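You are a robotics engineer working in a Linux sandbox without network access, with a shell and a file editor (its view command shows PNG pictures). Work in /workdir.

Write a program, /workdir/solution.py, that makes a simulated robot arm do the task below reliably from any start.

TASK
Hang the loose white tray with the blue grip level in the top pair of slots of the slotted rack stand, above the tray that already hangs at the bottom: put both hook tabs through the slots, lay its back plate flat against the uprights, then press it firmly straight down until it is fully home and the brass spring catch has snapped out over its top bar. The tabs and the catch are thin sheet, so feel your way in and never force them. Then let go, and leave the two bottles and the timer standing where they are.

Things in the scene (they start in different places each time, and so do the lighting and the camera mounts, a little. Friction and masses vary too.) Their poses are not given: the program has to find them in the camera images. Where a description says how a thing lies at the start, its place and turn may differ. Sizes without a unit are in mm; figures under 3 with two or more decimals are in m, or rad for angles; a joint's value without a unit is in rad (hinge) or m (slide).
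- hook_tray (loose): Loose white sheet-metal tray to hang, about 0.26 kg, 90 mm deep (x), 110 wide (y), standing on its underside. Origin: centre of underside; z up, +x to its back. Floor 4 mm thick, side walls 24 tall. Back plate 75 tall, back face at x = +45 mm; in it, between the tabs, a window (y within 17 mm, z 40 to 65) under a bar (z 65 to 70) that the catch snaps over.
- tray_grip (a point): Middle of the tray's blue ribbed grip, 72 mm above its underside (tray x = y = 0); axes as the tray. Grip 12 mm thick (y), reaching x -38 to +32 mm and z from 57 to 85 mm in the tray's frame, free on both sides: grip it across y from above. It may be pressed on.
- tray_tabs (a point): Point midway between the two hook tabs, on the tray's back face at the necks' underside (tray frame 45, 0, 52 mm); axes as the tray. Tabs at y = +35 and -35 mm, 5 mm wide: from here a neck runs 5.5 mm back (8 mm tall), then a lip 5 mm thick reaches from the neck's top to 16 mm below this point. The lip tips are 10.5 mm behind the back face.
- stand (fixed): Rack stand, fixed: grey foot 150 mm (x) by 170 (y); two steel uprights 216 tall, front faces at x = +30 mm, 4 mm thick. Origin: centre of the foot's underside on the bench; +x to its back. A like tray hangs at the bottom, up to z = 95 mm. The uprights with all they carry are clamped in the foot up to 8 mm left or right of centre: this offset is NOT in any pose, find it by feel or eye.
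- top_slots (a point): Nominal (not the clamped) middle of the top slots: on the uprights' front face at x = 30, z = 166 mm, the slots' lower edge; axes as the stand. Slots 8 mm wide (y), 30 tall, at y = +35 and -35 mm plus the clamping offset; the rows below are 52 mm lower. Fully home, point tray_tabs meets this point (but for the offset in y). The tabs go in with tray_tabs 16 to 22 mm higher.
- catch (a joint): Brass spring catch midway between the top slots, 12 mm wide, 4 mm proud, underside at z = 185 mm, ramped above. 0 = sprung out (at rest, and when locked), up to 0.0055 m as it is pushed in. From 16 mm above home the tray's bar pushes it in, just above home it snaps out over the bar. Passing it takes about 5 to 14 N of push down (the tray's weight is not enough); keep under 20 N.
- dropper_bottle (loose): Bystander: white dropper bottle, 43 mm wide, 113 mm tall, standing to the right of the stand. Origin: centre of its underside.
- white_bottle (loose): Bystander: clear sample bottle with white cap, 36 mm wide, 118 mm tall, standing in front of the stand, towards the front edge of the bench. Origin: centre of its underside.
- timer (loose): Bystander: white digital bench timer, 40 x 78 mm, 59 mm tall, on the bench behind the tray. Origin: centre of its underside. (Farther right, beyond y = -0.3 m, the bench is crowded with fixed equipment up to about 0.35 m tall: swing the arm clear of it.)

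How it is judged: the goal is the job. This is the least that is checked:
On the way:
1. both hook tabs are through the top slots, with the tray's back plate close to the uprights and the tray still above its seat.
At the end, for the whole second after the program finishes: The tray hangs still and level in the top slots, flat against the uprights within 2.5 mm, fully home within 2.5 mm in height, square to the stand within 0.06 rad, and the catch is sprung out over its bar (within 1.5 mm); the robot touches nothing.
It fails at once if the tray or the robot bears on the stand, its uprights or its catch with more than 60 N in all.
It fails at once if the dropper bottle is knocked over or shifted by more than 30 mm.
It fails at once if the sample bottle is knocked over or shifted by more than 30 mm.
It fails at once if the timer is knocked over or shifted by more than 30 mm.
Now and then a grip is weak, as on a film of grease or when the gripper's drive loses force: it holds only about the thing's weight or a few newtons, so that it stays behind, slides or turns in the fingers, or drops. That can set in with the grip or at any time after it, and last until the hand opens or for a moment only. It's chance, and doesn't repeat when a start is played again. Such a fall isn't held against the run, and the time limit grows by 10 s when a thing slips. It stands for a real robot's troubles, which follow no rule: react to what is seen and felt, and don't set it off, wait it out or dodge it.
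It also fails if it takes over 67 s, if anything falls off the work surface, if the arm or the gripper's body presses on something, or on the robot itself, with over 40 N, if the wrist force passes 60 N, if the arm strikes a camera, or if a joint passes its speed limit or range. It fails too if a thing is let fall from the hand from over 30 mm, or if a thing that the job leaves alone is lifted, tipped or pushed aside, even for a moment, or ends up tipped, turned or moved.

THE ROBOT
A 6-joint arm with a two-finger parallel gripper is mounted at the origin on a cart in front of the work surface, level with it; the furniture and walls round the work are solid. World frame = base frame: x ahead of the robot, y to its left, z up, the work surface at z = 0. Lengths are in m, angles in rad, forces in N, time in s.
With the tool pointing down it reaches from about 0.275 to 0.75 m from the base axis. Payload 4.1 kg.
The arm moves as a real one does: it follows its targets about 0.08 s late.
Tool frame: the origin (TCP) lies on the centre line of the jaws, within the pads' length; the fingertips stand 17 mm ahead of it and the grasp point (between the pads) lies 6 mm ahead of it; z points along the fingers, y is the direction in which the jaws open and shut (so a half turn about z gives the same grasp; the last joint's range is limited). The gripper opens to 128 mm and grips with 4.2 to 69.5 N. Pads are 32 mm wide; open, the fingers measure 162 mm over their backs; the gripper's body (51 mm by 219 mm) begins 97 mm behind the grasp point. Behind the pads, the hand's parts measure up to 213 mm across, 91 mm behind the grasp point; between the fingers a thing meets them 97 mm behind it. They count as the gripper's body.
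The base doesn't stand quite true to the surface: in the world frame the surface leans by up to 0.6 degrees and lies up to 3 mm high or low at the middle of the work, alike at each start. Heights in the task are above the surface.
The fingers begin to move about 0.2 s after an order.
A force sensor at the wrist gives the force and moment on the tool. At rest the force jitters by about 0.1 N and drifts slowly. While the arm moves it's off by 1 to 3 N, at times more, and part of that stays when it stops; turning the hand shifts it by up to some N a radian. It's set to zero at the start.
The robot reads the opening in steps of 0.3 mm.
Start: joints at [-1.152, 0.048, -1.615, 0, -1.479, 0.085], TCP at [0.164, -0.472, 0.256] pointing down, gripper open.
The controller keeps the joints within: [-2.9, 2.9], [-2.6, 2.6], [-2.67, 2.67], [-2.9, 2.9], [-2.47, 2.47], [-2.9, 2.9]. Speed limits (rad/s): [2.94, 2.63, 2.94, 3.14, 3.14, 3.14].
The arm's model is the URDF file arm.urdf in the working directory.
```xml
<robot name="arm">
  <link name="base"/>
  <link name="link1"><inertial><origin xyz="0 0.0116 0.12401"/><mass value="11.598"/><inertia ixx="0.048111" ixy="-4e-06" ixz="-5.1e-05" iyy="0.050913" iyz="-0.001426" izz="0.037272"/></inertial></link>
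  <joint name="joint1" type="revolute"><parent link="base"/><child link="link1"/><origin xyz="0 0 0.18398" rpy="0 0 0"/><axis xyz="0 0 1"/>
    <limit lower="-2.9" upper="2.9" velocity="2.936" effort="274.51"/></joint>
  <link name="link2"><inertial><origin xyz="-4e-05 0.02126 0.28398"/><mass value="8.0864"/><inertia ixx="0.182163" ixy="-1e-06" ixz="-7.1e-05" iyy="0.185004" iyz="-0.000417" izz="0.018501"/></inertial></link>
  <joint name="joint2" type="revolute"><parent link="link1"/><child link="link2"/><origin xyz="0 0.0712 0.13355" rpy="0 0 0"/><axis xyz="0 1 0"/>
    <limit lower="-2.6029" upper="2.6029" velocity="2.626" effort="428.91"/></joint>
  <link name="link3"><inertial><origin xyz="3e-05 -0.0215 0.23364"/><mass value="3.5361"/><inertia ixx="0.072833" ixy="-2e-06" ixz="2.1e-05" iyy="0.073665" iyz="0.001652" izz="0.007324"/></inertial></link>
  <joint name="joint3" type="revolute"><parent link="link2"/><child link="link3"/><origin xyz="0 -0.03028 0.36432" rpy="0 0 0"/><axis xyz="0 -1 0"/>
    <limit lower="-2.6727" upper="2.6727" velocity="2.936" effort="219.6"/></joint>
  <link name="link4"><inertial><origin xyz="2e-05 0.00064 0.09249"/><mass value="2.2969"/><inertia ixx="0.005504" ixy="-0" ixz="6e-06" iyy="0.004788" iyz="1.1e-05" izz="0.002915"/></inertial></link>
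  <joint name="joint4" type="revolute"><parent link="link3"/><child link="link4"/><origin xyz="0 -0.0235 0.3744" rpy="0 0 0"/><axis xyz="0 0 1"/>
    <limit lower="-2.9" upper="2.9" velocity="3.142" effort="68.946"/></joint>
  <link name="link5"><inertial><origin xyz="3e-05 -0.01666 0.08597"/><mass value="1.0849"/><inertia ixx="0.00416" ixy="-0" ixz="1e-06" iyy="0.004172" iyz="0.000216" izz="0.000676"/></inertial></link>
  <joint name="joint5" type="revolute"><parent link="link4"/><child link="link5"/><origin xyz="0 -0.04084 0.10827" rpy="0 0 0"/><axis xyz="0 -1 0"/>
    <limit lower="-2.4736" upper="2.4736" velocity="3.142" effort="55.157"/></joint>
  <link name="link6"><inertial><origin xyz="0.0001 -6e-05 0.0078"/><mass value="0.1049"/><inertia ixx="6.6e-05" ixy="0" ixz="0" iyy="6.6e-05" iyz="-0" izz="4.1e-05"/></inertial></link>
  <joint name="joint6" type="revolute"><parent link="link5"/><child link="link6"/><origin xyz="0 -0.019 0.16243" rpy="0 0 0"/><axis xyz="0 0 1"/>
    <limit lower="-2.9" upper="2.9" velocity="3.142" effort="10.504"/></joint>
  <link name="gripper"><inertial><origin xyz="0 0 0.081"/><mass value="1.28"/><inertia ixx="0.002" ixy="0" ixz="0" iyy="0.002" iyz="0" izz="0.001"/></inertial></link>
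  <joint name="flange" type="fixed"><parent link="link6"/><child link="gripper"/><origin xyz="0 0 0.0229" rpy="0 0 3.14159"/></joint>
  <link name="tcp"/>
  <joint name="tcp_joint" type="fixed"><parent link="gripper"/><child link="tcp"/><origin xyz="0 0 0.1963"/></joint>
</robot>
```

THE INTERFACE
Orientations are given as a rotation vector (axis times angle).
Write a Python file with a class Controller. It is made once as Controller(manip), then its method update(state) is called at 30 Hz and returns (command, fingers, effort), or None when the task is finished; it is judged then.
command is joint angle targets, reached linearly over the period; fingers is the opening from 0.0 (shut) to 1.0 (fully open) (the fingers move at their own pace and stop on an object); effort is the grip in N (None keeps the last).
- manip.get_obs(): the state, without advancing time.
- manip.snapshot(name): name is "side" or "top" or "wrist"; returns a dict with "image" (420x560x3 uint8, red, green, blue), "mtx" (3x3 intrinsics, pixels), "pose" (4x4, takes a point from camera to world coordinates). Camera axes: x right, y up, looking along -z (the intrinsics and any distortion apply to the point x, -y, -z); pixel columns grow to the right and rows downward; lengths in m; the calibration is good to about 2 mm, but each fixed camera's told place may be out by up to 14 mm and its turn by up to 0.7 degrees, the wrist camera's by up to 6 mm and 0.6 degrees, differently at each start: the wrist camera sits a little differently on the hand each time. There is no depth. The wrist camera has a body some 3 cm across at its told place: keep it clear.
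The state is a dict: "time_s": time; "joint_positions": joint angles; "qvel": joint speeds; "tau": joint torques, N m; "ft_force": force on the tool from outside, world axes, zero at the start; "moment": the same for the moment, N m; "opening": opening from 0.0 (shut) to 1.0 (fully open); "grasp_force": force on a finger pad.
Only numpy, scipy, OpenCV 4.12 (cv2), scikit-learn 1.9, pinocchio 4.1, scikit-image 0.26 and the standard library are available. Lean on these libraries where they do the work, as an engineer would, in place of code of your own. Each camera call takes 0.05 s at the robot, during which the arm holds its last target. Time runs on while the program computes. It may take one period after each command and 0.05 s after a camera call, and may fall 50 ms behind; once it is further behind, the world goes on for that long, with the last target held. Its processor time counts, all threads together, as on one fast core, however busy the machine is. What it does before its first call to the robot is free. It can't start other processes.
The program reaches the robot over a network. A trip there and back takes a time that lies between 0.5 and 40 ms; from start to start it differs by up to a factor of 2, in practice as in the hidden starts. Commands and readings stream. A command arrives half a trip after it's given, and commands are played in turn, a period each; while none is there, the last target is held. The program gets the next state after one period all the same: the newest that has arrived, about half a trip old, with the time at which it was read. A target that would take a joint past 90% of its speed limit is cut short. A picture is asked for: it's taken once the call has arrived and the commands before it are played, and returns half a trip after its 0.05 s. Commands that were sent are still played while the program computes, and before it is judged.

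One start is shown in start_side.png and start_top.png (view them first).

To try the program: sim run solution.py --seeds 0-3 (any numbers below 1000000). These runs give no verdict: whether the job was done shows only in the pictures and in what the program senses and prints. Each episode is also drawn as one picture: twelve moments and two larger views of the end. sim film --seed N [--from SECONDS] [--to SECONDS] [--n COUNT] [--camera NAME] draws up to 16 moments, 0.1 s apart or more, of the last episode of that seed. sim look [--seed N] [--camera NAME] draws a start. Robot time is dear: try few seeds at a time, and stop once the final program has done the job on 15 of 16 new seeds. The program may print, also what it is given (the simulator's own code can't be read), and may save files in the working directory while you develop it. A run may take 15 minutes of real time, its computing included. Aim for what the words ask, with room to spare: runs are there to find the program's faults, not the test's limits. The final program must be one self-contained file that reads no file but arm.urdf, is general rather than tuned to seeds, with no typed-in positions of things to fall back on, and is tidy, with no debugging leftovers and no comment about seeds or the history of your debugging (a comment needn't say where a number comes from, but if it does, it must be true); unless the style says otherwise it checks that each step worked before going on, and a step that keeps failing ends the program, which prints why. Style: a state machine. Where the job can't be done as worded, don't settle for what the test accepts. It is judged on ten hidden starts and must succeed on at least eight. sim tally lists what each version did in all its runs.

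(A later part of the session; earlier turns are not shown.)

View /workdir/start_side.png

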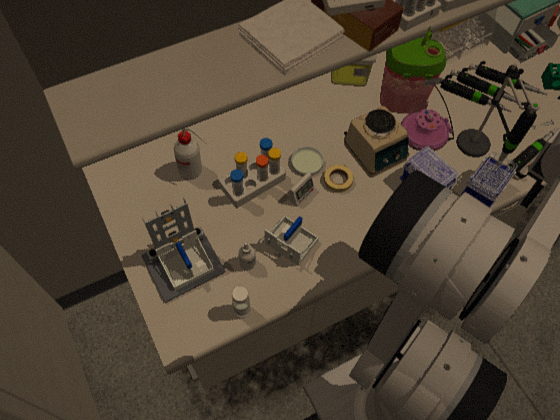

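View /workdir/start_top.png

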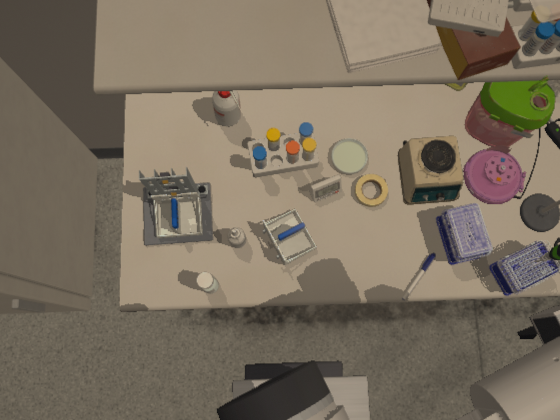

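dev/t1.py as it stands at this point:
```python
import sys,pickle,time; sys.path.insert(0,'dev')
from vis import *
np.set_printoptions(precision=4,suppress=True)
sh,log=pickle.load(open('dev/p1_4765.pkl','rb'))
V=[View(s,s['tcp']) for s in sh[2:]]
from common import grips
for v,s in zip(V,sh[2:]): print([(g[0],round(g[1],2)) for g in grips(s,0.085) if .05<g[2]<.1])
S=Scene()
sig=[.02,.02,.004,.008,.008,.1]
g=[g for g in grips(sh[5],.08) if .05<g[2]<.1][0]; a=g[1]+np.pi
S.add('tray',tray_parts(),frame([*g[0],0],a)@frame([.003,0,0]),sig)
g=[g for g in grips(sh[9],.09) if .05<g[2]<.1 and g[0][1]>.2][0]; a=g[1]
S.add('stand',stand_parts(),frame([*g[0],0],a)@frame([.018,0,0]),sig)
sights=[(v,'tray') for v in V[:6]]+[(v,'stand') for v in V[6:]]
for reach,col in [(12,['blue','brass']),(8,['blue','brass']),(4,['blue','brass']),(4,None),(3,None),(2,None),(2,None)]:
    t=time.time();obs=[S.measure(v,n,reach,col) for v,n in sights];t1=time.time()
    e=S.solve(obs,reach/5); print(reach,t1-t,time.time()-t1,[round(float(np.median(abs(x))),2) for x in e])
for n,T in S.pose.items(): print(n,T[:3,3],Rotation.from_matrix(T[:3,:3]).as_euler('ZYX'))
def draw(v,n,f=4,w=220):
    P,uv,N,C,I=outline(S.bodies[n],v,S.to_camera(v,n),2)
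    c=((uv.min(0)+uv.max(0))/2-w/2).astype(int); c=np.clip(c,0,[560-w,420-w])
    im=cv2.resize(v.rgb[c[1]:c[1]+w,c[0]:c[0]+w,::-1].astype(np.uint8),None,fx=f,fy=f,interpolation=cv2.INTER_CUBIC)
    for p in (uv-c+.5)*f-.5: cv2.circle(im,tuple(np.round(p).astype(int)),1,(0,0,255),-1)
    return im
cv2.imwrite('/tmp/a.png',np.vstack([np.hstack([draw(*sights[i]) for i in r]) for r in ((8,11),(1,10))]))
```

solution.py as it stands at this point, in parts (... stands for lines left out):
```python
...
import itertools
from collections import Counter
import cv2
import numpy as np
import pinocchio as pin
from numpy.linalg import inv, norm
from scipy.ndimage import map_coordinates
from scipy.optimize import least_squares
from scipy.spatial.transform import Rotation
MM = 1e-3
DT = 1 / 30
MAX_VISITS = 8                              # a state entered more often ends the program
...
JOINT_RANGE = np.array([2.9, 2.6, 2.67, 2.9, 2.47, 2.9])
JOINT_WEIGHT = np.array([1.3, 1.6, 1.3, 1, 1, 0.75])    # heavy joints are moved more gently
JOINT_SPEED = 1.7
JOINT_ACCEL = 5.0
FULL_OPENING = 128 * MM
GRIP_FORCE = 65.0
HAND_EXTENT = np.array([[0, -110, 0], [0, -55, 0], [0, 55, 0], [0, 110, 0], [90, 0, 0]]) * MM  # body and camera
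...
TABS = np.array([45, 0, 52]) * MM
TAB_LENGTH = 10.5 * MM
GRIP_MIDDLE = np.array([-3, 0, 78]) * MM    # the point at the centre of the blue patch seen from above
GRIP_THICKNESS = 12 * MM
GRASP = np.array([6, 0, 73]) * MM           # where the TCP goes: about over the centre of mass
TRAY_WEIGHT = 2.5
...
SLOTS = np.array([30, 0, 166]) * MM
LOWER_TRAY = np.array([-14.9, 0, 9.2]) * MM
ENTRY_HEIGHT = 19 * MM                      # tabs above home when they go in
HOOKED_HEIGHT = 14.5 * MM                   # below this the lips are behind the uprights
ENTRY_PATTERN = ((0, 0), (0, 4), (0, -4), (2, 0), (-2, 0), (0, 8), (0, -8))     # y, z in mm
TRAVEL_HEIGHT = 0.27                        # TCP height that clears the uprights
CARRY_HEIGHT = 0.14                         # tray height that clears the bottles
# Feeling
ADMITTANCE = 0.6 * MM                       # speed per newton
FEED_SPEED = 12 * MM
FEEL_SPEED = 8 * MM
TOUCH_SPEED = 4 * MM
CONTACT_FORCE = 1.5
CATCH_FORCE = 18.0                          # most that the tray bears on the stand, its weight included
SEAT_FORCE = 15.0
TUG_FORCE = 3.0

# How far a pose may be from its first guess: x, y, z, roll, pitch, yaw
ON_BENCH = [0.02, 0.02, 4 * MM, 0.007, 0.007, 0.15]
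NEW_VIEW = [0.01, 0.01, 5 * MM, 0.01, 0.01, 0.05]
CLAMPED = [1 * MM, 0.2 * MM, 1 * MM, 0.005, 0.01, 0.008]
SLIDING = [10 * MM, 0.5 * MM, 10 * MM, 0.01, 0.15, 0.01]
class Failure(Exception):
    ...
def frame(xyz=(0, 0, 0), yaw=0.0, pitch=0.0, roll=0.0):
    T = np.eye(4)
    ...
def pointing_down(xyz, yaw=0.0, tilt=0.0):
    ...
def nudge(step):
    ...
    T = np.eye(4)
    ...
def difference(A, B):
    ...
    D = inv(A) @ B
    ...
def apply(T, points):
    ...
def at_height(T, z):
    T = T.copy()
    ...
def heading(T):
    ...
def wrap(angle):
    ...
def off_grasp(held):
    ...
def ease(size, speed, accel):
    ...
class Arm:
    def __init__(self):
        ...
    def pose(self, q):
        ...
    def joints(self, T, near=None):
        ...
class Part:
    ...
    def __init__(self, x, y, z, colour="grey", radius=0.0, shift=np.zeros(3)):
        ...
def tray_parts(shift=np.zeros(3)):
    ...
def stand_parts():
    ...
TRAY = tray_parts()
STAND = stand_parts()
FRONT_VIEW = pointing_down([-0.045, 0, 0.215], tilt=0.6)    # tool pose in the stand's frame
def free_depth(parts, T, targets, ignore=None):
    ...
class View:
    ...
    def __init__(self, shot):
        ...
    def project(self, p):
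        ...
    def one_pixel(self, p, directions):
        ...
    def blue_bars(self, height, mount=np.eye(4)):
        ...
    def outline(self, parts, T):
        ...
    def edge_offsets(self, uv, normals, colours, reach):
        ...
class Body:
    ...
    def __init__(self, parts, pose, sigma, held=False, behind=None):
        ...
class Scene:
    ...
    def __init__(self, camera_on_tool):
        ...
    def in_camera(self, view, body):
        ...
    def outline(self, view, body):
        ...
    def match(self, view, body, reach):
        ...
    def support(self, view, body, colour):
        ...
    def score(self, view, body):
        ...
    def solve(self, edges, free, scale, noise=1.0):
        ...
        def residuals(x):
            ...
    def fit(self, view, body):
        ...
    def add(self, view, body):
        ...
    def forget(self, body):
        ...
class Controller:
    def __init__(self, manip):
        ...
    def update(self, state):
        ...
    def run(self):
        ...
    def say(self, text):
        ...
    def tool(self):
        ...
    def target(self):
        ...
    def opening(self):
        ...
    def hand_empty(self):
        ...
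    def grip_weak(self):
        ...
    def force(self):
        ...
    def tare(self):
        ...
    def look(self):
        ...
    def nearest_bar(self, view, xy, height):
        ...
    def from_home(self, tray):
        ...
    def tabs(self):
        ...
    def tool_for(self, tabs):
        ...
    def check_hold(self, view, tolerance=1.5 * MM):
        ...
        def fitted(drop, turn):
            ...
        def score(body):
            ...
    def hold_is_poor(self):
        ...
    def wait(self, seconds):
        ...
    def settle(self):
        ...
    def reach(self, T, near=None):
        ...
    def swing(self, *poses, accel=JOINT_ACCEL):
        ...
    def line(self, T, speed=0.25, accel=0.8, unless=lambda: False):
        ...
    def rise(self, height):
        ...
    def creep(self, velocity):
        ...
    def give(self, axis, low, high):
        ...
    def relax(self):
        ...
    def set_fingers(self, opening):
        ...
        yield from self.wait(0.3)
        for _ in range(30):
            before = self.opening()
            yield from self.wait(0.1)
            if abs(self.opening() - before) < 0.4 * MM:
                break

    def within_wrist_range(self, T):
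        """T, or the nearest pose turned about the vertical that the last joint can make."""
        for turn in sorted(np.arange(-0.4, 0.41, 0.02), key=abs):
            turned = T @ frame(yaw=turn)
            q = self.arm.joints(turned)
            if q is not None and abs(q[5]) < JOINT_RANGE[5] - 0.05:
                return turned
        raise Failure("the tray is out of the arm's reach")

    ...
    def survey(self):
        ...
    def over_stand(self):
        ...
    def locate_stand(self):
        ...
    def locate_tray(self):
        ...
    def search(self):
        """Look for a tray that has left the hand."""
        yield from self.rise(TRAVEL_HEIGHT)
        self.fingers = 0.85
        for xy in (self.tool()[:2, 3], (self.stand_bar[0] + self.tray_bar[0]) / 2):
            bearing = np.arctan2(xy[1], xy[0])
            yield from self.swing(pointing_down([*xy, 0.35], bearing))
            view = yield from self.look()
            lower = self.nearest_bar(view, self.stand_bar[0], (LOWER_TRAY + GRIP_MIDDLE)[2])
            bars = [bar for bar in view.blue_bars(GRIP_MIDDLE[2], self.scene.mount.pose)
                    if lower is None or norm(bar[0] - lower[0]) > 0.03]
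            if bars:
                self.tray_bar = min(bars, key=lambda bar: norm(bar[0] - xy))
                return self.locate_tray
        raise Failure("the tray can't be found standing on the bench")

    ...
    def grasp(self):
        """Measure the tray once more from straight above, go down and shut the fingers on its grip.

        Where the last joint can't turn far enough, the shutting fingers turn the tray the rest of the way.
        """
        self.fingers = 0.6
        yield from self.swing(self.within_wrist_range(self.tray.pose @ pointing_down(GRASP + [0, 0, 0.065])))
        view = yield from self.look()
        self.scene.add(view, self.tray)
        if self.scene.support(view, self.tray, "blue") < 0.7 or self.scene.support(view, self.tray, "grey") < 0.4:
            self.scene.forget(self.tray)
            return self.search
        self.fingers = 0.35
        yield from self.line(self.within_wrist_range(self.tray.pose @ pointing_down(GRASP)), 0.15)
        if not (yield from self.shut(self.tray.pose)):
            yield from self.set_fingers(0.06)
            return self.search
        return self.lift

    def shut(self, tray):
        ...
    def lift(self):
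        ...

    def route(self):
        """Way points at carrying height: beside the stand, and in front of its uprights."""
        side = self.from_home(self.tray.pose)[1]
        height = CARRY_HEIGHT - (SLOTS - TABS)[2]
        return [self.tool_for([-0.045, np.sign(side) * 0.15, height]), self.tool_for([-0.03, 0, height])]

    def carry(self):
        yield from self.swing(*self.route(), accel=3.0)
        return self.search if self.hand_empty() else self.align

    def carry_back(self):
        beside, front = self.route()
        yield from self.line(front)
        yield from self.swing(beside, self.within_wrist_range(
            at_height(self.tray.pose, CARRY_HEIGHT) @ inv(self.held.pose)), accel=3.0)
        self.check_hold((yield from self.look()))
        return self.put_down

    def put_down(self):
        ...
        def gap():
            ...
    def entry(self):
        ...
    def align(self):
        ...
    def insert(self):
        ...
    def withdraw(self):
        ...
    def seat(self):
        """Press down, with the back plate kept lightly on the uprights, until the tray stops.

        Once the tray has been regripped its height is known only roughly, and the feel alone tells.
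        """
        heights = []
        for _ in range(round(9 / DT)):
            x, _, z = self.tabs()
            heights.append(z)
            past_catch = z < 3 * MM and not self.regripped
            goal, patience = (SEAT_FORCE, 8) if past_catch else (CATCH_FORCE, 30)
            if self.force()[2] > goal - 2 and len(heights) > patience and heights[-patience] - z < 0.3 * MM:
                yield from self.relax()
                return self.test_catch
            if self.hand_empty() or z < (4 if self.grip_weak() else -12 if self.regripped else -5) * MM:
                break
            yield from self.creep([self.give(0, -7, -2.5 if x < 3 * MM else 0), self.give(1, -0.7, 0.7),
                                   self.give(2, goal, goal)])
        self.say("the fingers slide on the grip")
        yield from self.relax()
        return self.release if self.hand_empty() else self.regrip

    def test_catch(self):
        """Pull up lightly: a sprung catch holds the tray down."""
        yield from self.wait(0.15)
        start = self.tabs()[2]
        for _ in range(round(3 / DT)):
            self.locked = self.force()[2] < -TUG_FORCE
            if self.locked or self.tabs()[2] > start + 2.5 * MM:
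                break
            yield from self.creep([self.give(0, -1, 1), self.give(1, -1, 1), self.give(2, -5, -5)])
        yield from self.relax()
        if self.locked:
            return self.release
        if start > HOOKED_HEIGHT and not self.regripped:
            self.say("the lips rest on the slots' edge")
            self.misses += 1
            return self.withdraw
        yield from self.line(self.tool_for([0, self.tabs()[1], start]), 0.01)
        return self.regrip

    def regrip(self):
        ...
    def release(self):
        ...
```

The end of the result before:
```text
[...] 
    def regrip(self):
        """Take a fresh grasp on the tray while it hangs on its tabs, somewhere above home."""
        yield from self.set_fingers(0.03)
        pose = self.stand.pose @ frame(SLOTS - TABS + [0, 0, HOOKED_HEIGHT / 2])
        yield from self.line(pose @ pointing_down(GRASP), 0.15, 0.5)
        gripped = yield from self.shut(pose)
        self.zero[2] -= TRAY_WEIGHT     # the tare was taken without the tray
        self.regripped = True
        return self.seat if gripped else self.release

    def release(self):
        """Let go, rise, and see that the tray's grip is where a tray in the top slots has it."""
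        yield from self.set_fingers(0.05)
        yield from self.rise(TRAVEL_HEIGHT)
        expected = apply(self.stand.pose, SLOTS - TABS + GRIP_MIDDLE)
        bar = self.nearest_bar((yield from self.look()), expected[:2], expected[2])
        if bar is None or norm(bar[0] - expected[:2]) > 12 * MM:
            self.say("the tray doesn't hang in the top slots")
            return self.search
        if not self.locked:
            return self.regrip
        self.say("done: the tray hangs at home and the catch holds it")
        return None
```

```bash
cd /workdir; python - <<'E'
s=open('solution.py').read()
def rep(a,b):
    global s
    assert s.count(a)==1,(s.count(a),a)
    s=s.replace(a,b)
rep("def within_wrist_range(self, T):","def within_wrist_range(self, T, near=None):")
rep("q = self.arm.joints(turned)","q = self.arm.joints(turned, near)")
rep("self.within_wrist_range(self.tray.pose @ pointing_down(GRASP)), 0.15)","self.within_wrist_range(self.tray.pose @ pointing_down(GRASP), self.q), 0.15)")
rep("yield from self.line(self.tool_for([0, self.tabs()[1], start]), 0.01)","yield from self.line(frame([0, 0, start - self.tabs()[2]]) @ self.target(), 0.01)")
rep('''        heights = []
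''','''        heights = []
        lowest = (-12 if self.regripped else -5) * MM   # the hand gets lower only by sliding on the grip
''')
rep("if self.hand_empty() or z < (4 if self.grip_weak() else -12 if self.regripped else -5) * MM:","if self.hand_empty() or z < lowest or (self.grip_weak() and z < 4 * MM):")
rep("goal, patience = (SEAT_FORCE, 8) if past_catch else (CATCH_FORCE, 30)","goal, patience = (SEAT_FORCE, 8) if past_catch else (CATCH_FORCE, 30)   # N, periods at rest")
rep('''        """Look for a tray that has left the hand."""''','''        """Look for a tray that has left the hand, from where the hand is and from between tray and stand."""''')
rep('''    def carry(self):
''','''    def carry(self):
        """Turn the tray square to the stand while beside it, then bring it in front."""
''')
rep('''    def carry_back(self):
''','''    def carry_back(self):
        """Bring a badly held tray back over the place it came from."""
''')
rep("SEAT_FORCE = 15.0\n","SEAT_FORCE = 15.0                           # the same once it is past the catch\n")
open('solution.py','w').write(s)
E
sed -n 343,560p solution.py; sim run solution.py --seeds 100-107 > /tmp/f1.txt; cat > dev/sum.sh <<'E'
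sed 's/peaks (.*limit)://; s/ *[0-9.]* s  / /; s/  */ /g' $1 | grep -vE "printed|drawn" | awk '/^seed/{printf "\n"} {printf "%s,", $0}'; echo
E
bash dev/sum.sh /tmp/f1.txt
```

```text
        self.camera_on_tool = camera_on_tool
        self.mount = Body(None, np.eye(4), [4 * MM] * 3 + [0.008] * 3)
        self.edges = {}

    def in_camera(self, view, body):
        return inv((self.camera_on_tool if body.held else view.told) @ self.mount.pose) @ body.pose

    def outline(self, view, body):
        T = self.in_camera(view, body)
        outline = view.outline(body.parts, T)
        if body.behind is None:
            return outline
        seen, front = apply(T, outline[0]), self.in_camera(view, body.behind)
        margin = 4 * view.one_pixel(seen, outline[2])
        clear = np.all([free_depth(body.behind.parts, front, seen + k * margin) > 0 for k in (-1, 0, 1)], axis=0)
        return [column[clear] for column in outline]

    def match(self, view, body, reach):
        points, uv, normals, colours = self.outline(view, body)
        offset = view.edge_offsets(uv, normals, colours, reach)
        ok = np.isfinite(offset)
        return points[ok], normals[ok], (uv + offset[:, None] * normals)[ok], colours[ok] == "grey"

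    def support(self, view, body, colour):
        """Share of the body's outline in that colour that lies on an image edge."""
        _, uv, normals, colours = self.outline(view, body)
        hits = np.abs(view.edge_offsets(uv, normals, colours, 2)[colours == colour]) < 1.0
        return float(hits.sum() / max(len(hits), 12))

    def score(self, view, body):
        return 0.25 * self.support(view, body, "blue") + 0.75 * self.support(view, body, "grey")

    def solve(self, edges, free, scale, noise=1.0):
        """Least squares over the free poses. Edges far more than scale pixels off count for little.

        Grey edges are easily mistaken for shadows or for each other, so they are trusted less.
        """
        start = [body.pose for body in free]
        grey = np.concatenate([found[3] for found in edges.values()])
        scale, noise = np.where(grey, scale, 2 * scale), np.where(grey, 1.2 * noise, noise)

        def residuals(x):
            for body, pose, step in zip(free, start, x.reshape(-1, 6)):
                body.pose = pose @ nudge(step)
            e = np.concatenate([((view.project(apply(self.in_camera(view, body), points)) - uv) * normals).sum(1)
                                for (view, body), (points, normals, uv, _) in edges.items()])
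            cauchy = np.sign(e) * scale * np.sqrt(np.log1p((e / scale) ** 2))
            return np.concatenate([cauchy / noise] + [difference(b.prior, b.pose) / b.sigma for b in free])

        residuals(least_squares(residuals, np.zeros(6 * len(free)), method="lm",
                                x_scale="jac", ftol=1e-4, max_nfev=150).x)

    def fit(self, view, body):
        """Fit one body to one view, leaving all else as it is."""
        for reach, noise in ((28, 12), (14, 8), (7, 5), (4, 2), (3, 1), (2, 1)):
            self.solve({(view, body): self.match(view, body, reach)}, [body], reach / 4, noise)
        return body

    def add(self, view, body):
        """Add a view of a body, and fit the mount and all bodies to all views so far."""
        T = self.in_camera(view, body)
        nearer = body.pose @ frame(8 * MM * inv(T)[:3, 3] / norm(T[:3, 3]))
        alone = max((self.fit(view, Body(body.parts, start, NEW_VIEW, body.held)) for start in (body.pose, nearer)),
                    key=lambda fit: self.score(view, fit))
        self.edges[view, body] = self.match(view, alone, 2)
        free = [self.mount, *dict.fromkeys(b for _, b in self.edges)]
        self.solve(self.edges, free, 5)
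        self.solve(self.edges, free, 1)
        self.edges = {key: self.match(*key, 2.5) for key in self.edges}
        self.solve(self.edges, free, 0.5)

    def forget(self, body):
        self.edges = {key: edges for key, edges in self.edges.items() if key[1] is not body}


# ---------------------------------------------------------------- the state machine

class Controller:
    def __init__(self, manip):
        self.arm = Arm()
        self.manip = manip
        self.obs = self.q = self.scene = None
        self.stand = self.tray = self.held = None   # the stand, the tray at rest, the tray in the hand
        self.stand_bar = self.tray_bar = None       # rough centre and direction of the two grips
        self.fingers = 0.85
        self.zero = np.zeros(3)
        self.slips = self.misses = 0
        self.regripped = self.locked = False
        self.machine = self.run()

    def update(self, state):
        self.obs = state
        if self.q is None:
            self.q = np.array(state["joint_positions"])
        try:
            next(self.machine)
        except StopIteration:
            return None
        return self.q, self.fingers, GRIP_FORCE

    def run(self):
        visits = Counter()
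        state = self.survey
        try:
            while state:
                name = state.__name__
                visits[name] += 1
                if visits[name] > MAX_VISITS:
                    raise Failure(f"step '{name}' keeps failing")
                self.say(name)
                state = yield from state()
        except Failure as why:
            self.say(f"giving up: {why}")

    def say(self, text):
        print(f"{self.obs['time_s']:5.1f} s  {text}")

    # ------------------------------------------------------------ senses

    def tool(self):
        return self.arm.pose(np.array(self.obs["joint_positions"]))

    def target(self):
        return self.arm.pose(self.q)

    def opening(self):
        return self.obs["opening"] * FULL_OPENING

    def hand_empty(self):
        return self.opening() < 8 * MM

    def grip_weak(self):
        return self.obs["grasp_force"] < 0.85 * GRIP_FORCE

    def force(self):
        """Force on the hand since the last tare, in the stand's axes."""
        return self.stand.pose[:3, :3].T @ (self.obs["ft_force"] - self.zero)

    def tare(self):
        samples = []
        for _ in range(3):
            yield
            samples.append(self.obs["ft_force"])
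        self.zero = np.mean(samples, axis=0)

    def look(self):
        yield from self.settle()
        return View(self.manip.snapshot("wrist"))

    def nearest_bar(self, view, xy, height):
        bars = [bar for bar in view.blue_bars(height, self.scene.mount.pose) if norm(bar[0] - xy) < 0.07]
        return min(bars, key=lambda bar: norm(bar[0] - xy), default=None)

    def from_home(self, tray):
        """Where the tabs of a tray with this world pose are, from their home, in the stand's axes."""
        return apply(inv(self.stand.pose) @ tray, TABS) - SLOTS

    def tabs(self):
        return self.from_home(self.tool() @ self.held.pose)

    def tool_for(self, tabs):
        """The tool pose that holds the tray square to the stand with its tabs that far from home."""
        return self.stand.pose @ frame(SLOTS + tabs - TABS) @ inv(self.held.pose)

    def check_hold(self, view, tolerance=1.5 * MM):
        """Measure the tray in the fingers: 'firm', 'slipped' (the new pose is taken over) or 'lost'.

        The back plate must be in view, so this is of no use once the tabs are in the slots.
        """
        if self.hand_empty():
            return "lost"

        def fitted(drop, turn):
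            guess = self.held.pose @ frame(GRASP - [0, 0, drop], pitch=turn) @ frame(-GRASP)
            return self.scene.fit(view, Body(TRAY, guess, SLIDING, held=True, behind=self.stand))

        def score(body):
            return self.scene.score(view, body)

        unmoved = score(Body(TRAY, self.held.pose, SLIDING, held=True, behind=self.stand))
        best = fitted(0, 0)
        if max(unmoved, score(best)) < 0.7:
            others = [fitted(drop, turn) for drop in (-5 * MM, 10 * MM) for turn in (-0.15, 0, 0.15)]
            best = max([best] + others, key=score)
        shift = norm(apply(best.pose, TABS) - apply(self.held.pose, TABS))
        turn = abs(difference(self.held.pose, best.pose)[4])
        if max(unmoved, score(best)) < 0.5:
            return "lost"
        if score(best) < unmoved + 0.08 or (shift < tolerance and turn < tolerance / 0.05):
            return "firm"
        self.say(f"the tray has slipped by {shift / MM:.0f} mm and {turn:.2f} rad")
        self.held = best
        self.slips += 1
        return "slipped"

    def hold_is_poor(self):
        """Whether the tray has slipped too often or too far to be hung without a fresh grasp."""
        off = off_grasp(self.held.pose)
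        return self.slips > 2 or norm(off[:3]) > 14 * MM or abs(off[4]) > 0.2

    # ------------------------------------------------------------ motions

    def wait(self, seconds):
        for _ in range(round(seconds / DT)):
            yield

    def settle(self):
        quiet = 0
        for _ in range(18):
            yield
            quiet = quiet + 1 if np.abs(self.obs["qvel"]).max() < 0.015 else 0
            if quiet == 3:
                break

    def reach(self, T, near=None):
        q = self.arm.joints(T, near)
        if q is None:
            raise Failure("a pose is out of the arm's reach")

seed 100: ran (37.37 s, 1.29 s of it while the program computed), {'wrist_N': 20.57, 'joint_speed': 0.71}, survey, locate_stand, locate_tray, grasp, lift, carry, align, insert, seat, the fingers slide on the grip, regrip, seat, the fingers slide on the grip, regrip, seat, test_catch, release, done: the tray hangs at home and the catch holds it,
seed 101: ran (27.31 s, 1.24 s of it while the program computed), {'wrist_N': 16.98, 'joint_speed': 0.7}, survey, locate_stand, locate_tray, grasp, lift, carry, align, insert, seat, test_catch, release, done: the tray hangs at home and the catch holds it,
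seed 102: ran (28.41 s, 1.91 s of it while the program computed), {'wrist_N': 15.44, 'joint_speed': 0.7}, survey, locate_stand, locate_tray, grasp, lift, carry, align, insert, seat, test_catch, release, done: the tray hangs at home and the catch holds it,
seed 103: ran (28.17 s, 1.38 s of it while the program computed), {'wrist_N': 17.57, 'joint_speed': 0.71}, survey, locate_stand, locate_tray, grasp, lift, carry, align, insert, seat, test_catch, release, done: the tray hangs at home and the catch holds it,
seed 104: ran (34.76 s, 1.62 s of it while the program computed), {'wrist_N': 15.87, 'joint_speed': 0.71}, survey, locate_stand, locate_tray, grasp, lift, put_down, grasp, lift, carry, align, insert, seat, test_catch, release, done: the tray hangs at home and the catch holds it,
seed 105: ran (27.4 s, 1.31 s of it while the program computed), {'wrist_N': 17.45, 'joint_speed': 0.7}, survey, locate_stand, locate_tray, grasp, lift, carry, align, insert, seat, test_catch, release, done: the tray hangs at home and the catch holds it,
seed 106: ran (29.04 s, 1.33 s of it while the program computed), {'wrist_N': 16.71, 'joint_speed': 0.72}, survey, locate_stand, locate_tray, grasp, lift, carry, align, insert, seat, test_catch, release, done: the tray hangs at home and the catch holds it,
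seed 107: ran (33.9 s, 2.11 s of it while the program computed), {'wrist_N': 15.81, 'joint_speed': 0.71}, survey, locate_stand, locate_tray, grasp, lift, the tray has slipped by 12 mm and 0.00 rad, put_down, grasp, lift, carry, align, insert, seat, test_catch, release, done: the tray hangs at home and the catch holds it,8 run,
```

```bash
cd /workdir; sim run solution.py --seeds 108-115 > /tmp/f2.txt; bash dev/sum.sh /tmp/f2.txt; grep -A22 "seed 100: ran" /tmp/f1.txt
python - <<'E'
import cv2,glob,os,numpy as np
I=[]
for s in range(100,116):
    f=max(glob.glob(f'pics/film_*_{s}.png'),key=os.path.getmtime); im=cv2.imread(f)
    a=cv2.resize(im[70:210,50:230],(288,224),interpolation=cv2.INTER_CUBIC); b=cv2.resize(im[450+70:450+210,950:1130],(288,224),interpolation=cv2.INTER_CUBIC)
    c=im[760:984,150:438].copy(); cv2.putText(c,str(s),(5,20),0,.7,(0,0,255),2); I.append(np.hstack([a,b,c]))
cv2.imwrite('/tmp/a.png',np.vstack([np.hstack(I[i:i+2]) for i in range(0,16,2)]))
E
```

View /tmp/a.png

```text

seed 108: ran (28.96 s, 1.31 s of it while the program computed), {'wrist_N': 17.51, 'joint_speed': 0.71}, survey, locate_stand, locate_tray, grasp, lift, carry, align, insert, seat, test_catch, release, done: the tray hangs at home and the catch holds it,
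seed 109: ran (33.74 s, 1.61 s of it while the program computed), {'wrist_N': 15.95, 'joint_speed': 0.71}, survey, locate_stand, locate_tray, grasp, lift, put_down, grasp, lift, carry, align, insert, seat, test_catch, release, done: the tray hangs at home and the catch holds it,
seed 110: ran (27.37 s, 1.37 s of it while the program computed), {'wrist_N': 15.86, 'joint_speed': 0.7}, survey, locate_stand, locate_tray, grasp, lift, carry, align, insert, seat, test_catch, release, done: the tray hangs at home and the catch holds it,
seed 111: ran (45.37 s, 2.55 s of it while the program computed), {'wrist_N': 18.83, 'joint_speed': 0.71}, survey, locate_stand, locate_tray, grasp, lift, carry, align, the tray has slipped by 11 mm and 0.07 rad, carry_back, the tray has slipped by 6 mm and 0.07 rad, put_down, grasp, lift, carry, align, insert, seat, test_catch, release, done: the tray hangs at home and the catch holds it,
seed 112: ran (27.49 s, 1.21 s of it while the program computed), {'wrist_N': 15.4, 'joint_speed': 0.7}, survey, locate_stand, locate_tray, grasp, lift, carry, align, insert, seat, test_catch, release, done: the tray hangs at home and the catch holds it,
seed 113: ran (38.2 s, 1.27 s of it while the program computed), {'wrist_N': 16.18, 'joint_speed': 0.71}, survey, locate_stand, locate_tray, grasp, lift, carry, align, insert, seat, test_catch, regrip, seat, test_catch, release, done: the tray hangs at home and the catch holds it,
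seed 114: ran (28.3 s, 1.37 s of it while the program computed), {'wrist_N': 16.43, 'joint_speed': 0.71}, survey, locate_stand, locate_tray, grasp, lift, carry, align, insert, seat, test_catch, release, done: the tray hangs at home and the catch holds it,
seed 115: ran (32.52 s, 1.53 s of it while the program computed), {'wrist_N': 18.33, 'joint_speed': 0.7}, survey, locate_stand, locate_tray, grasp, lift, carry, align, insert, the tabs have met the uprights, withdraw, align, the tray has slipped by 5 mm and 0.00 rad, align, insert, the tabs have met the uprights, withdraw, align, insert, seat, test_catch, release, done: the tray hangs at home and the catch holds it,8 run,
seed 100: ran (37.37 s, 1.29 s of it while the program computed)
  peaks (forces smoothed over 0.04 s; joint_speed as a share of its limit): {'wrist_N': 20.57, 'joint_speed': 0.71}
  printed:
      0.0 s  survey
      2.9 s  locate_stand
      6.6 s  locate_tray
      9.4 s  grasp
     13.3 s  lift
     15.6 s  carry
     17.4 s  align
     18.4 s  insert
     20.6 s  seat
     24.9 s  the fingers slide on the grip
     25.7 s  regrip
     27.6 s  seat
     28.1 s  the fingers slide on the grip
     28.5 s  regrip
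     30.1 s  seat
     33.1 s  test_catch
     34.3 s  release
     36.0 s  done: the tray hangs at home and the catch holds it
seed 101: ran (27.31 s, 1.24 s of it while the program computed)
  peaks (forces smoothed over 0.04 s; joint_speed as a share of its limit): {'wrist_N': 16.98, 'joint_speed': 0.7}
```

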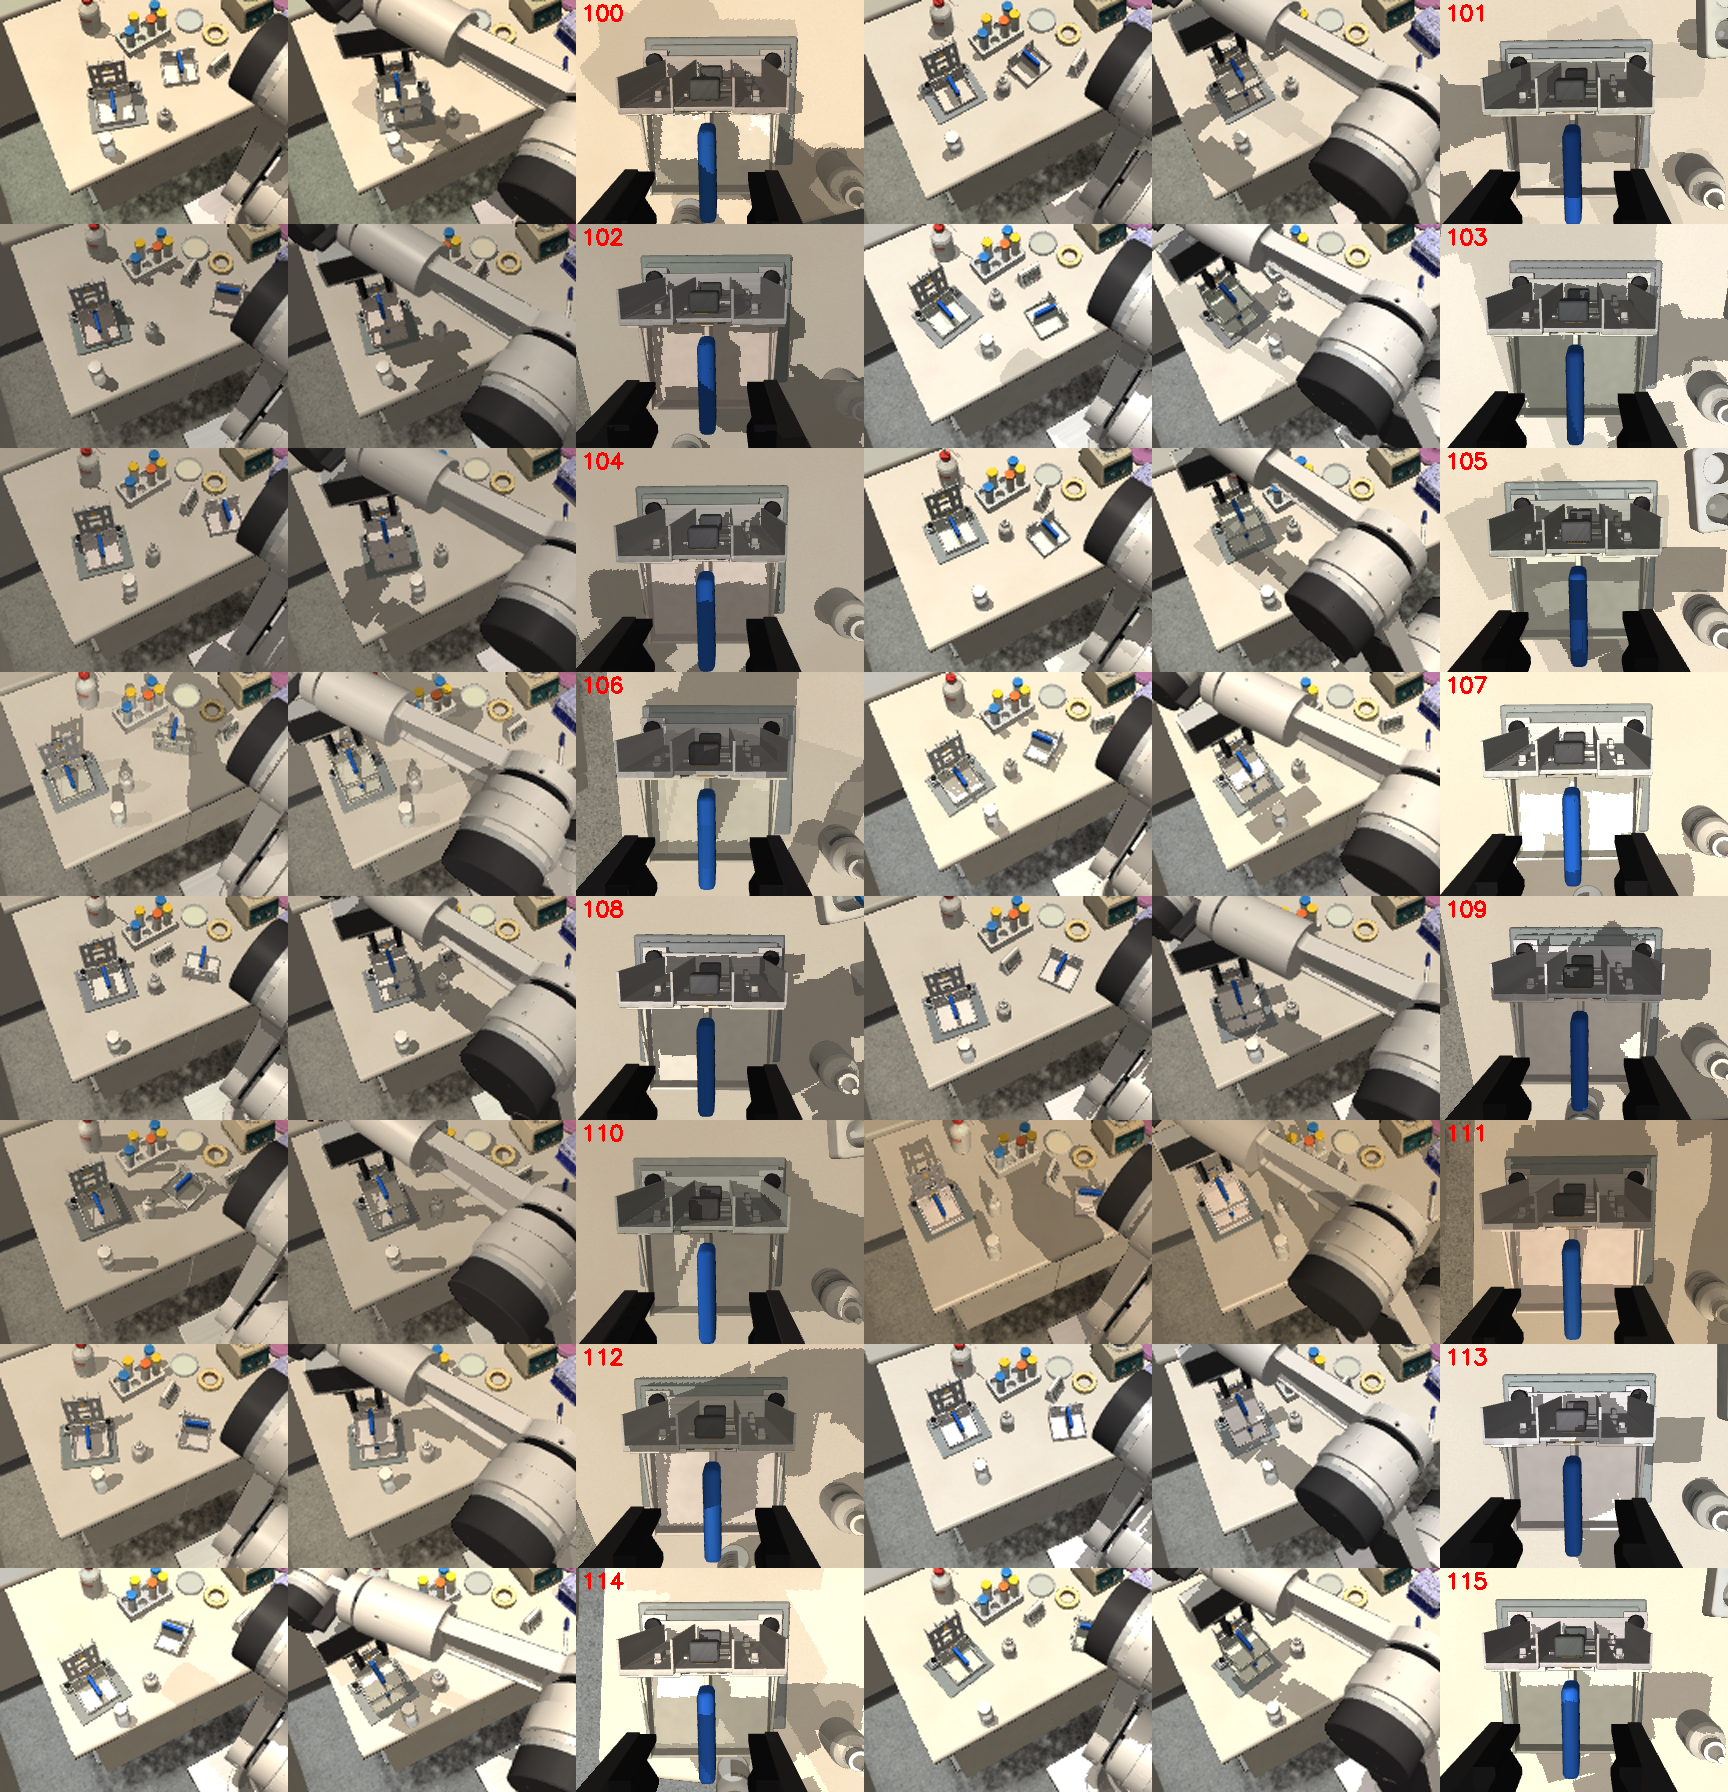

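```bash
cd /workdir; for s in 104 109 111 113 115; do grep -A28 "seed $s: ran" /tmp/f1.txt /tmp/f2.txt -h | awk 'NR>1&&/^seed/{exit} {print}' | grep -E "seed|lift|put_down|slip|seat|catch|regrip|carry|met" | sed 's/  */ /g' | tr '\n' ';'; echo; done
python - <<'E'
import cv2,glob,os,numpy as np,subprocess
I=[]
for s in range(100,116):
    f=max(glob.glob(f'pics/film_*_{s}.png'),key=os.path.getmtime); e=cv2.resize(cv2.imread(f)[675:,600:],(560,420))
    p=subprocess.run(['sim','look','--seed',str(s),'--camera','top'],capture_output=True,text=True).stdout.split()[-1]
    a=cv2.imread(p); c=np.hstack([a[130:320,200:420],e[130:320,200:420]]).copy(); cv2.putText(c,str(s),(5,20),0,.6,(0,0,255),2); I.append(c)
cv2.imwrite('/tmp/a.png',np.vstack([np.hstack(I[i:i+4]) for i in range(0,16,4)]))
E
sim film --seed 104 --from 12.5 --to 17 --n 12 --camera wrist; sim film --seed 109 --from 12.5 --to 17 --n 12 --camera wrist; sim film --seed 111 --from 15 --to 27 --n 12 --camera wrist; sim tally | tail -8
```

View /tmp/a.png

```text
seed 104: ran (34.76 s, 1.62 s of it while the program computed); 13.7 s lift; 14.3 s put_down; 20.2 s lift; 22.4 s carry; 27.4 s seat; 30.8 s test_catch; 33.4 s done: the tray hangs at home and the catch holds it;
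seed 109: ran (33.74 s, 1.61 s of it while the program computed); 12.9 s lift; 13.5 s put_down; 19.1 s lift; 21.4 s carry; 26.5 s seat; 29.7 s test_catch; 32.4 s done: the tray hangs at home and the catch holds it;
seed 111: ran (45.37 s, 2.55 s of it while the program computed); 13.1 s lift; 15.4 s carry; 18.6 s the tray has slipped by 11 mm and 0.07 rad; 18.6 s carry_back; 22.0 s the tray has slipped by 6 mm and 0.07 rad; 22.0 s put_down; 29.8 s lift; 32.1 s carry; 37.6 s seat; 41.0 s test_catch; 44.0 s done: the tray hangs at home and the catch holds it;
seed 113: ran (38.2 s, 1.27 s of it while the program computed); 13.3 s lift; 15.5 s carry; 20.4 s seat; 26.4 s test_catch; 28.1 s regrip; 30.1 s seat; 33.9 s test_catch; 36.8 s done: the tray hangs at home and the catch holds it;
seed 115: ran (32.52 s, 1.53 s of it while the program computed); 12.9 s lift; 15.2 s carry; 19.3 s the tabs have met the uprights; 20.4 s the tray has slipped by 5 mm and 0.00 rad; 22.2 s the tabs have met the uprights; 25.8 s seat; 28.6 s test_catch; 31.1 s done: the tray hangs at home and the catch holds it;
picture: /workdir/pics/part_0_104.png
picture: /workdir/pics/part_1_109.png
picture: /workdir/pics/part_2_111.png
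version 5, dev/run.py: 7 runs, on seeds 3-9; peak wrist force 20 N, highest fall 15 mm, largest shift of a thing to be left alone 0 mm
version 6, dev/run.py: 8 runs, on seeds 4,9-15; peak wrist force 18 N, highest fall 1 mm, largest shift of a thing to be left alone 0 mm
version 7, dev/run.py: 6 runs, on seeds 15-18,22,25; peak wrist force 18 N, highest fall 0 mm, largest shift of a thing to be left alone 0 mm
version 8, dev/run.py: 1 runs, on seeds 10; peak wrist force 17 N, highest fall 0 mm, largest shift of a thing to be left alone 0 mm
version 9, dev/run.py: 1 runs, on seeds 17; peak wrist force 4 N, highest fall 34 mm, largest shift of a thing to be left alone 22 mm
version 10, dev/run.py: 1 runs, on seeds 18; peak wrist force 14 N, highest fall 0 mm, largest shift of a thing to be left alone 0 mm
version 11, dev/run.py: 1 runs, on seeds 25; peak wrist force 13 N, highest fall 2 mm, largest shift of a thing to be left alone 0 mm
version 12, solution.py as it stands: 16 runs, on seeds 100-115; peak wrist force 21 N, highest fall 0 mm, largest shift of a thing to be left alone 0 mm
```

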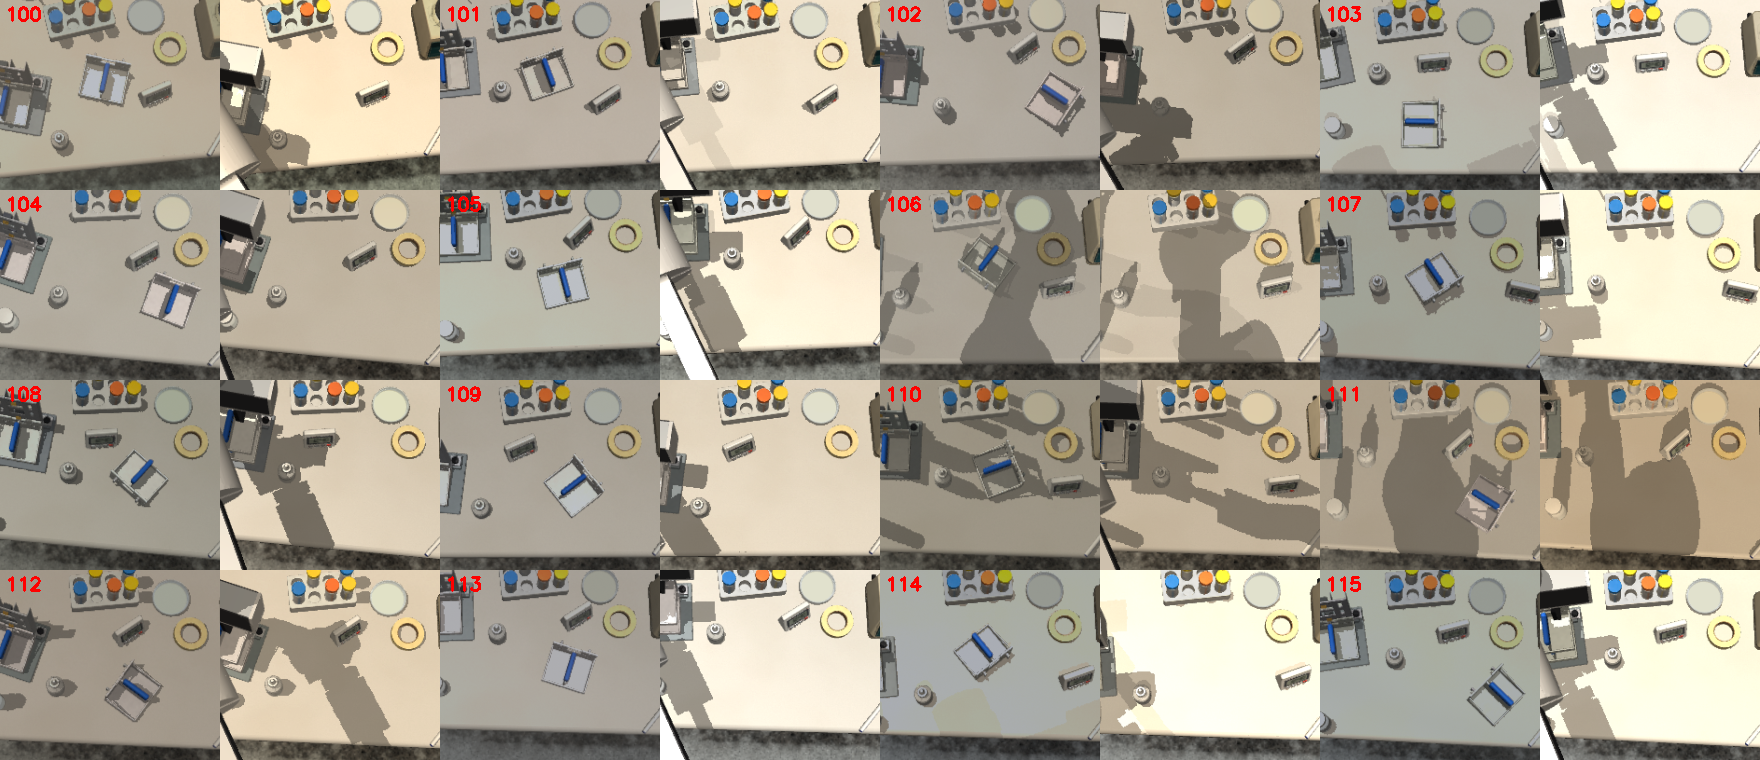

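```bash
cd /workdir; grep -nciE "DBG|seed|pickle|open\(" solution.py; wc -l solution.py
```

```text
0
908 solution.py
```

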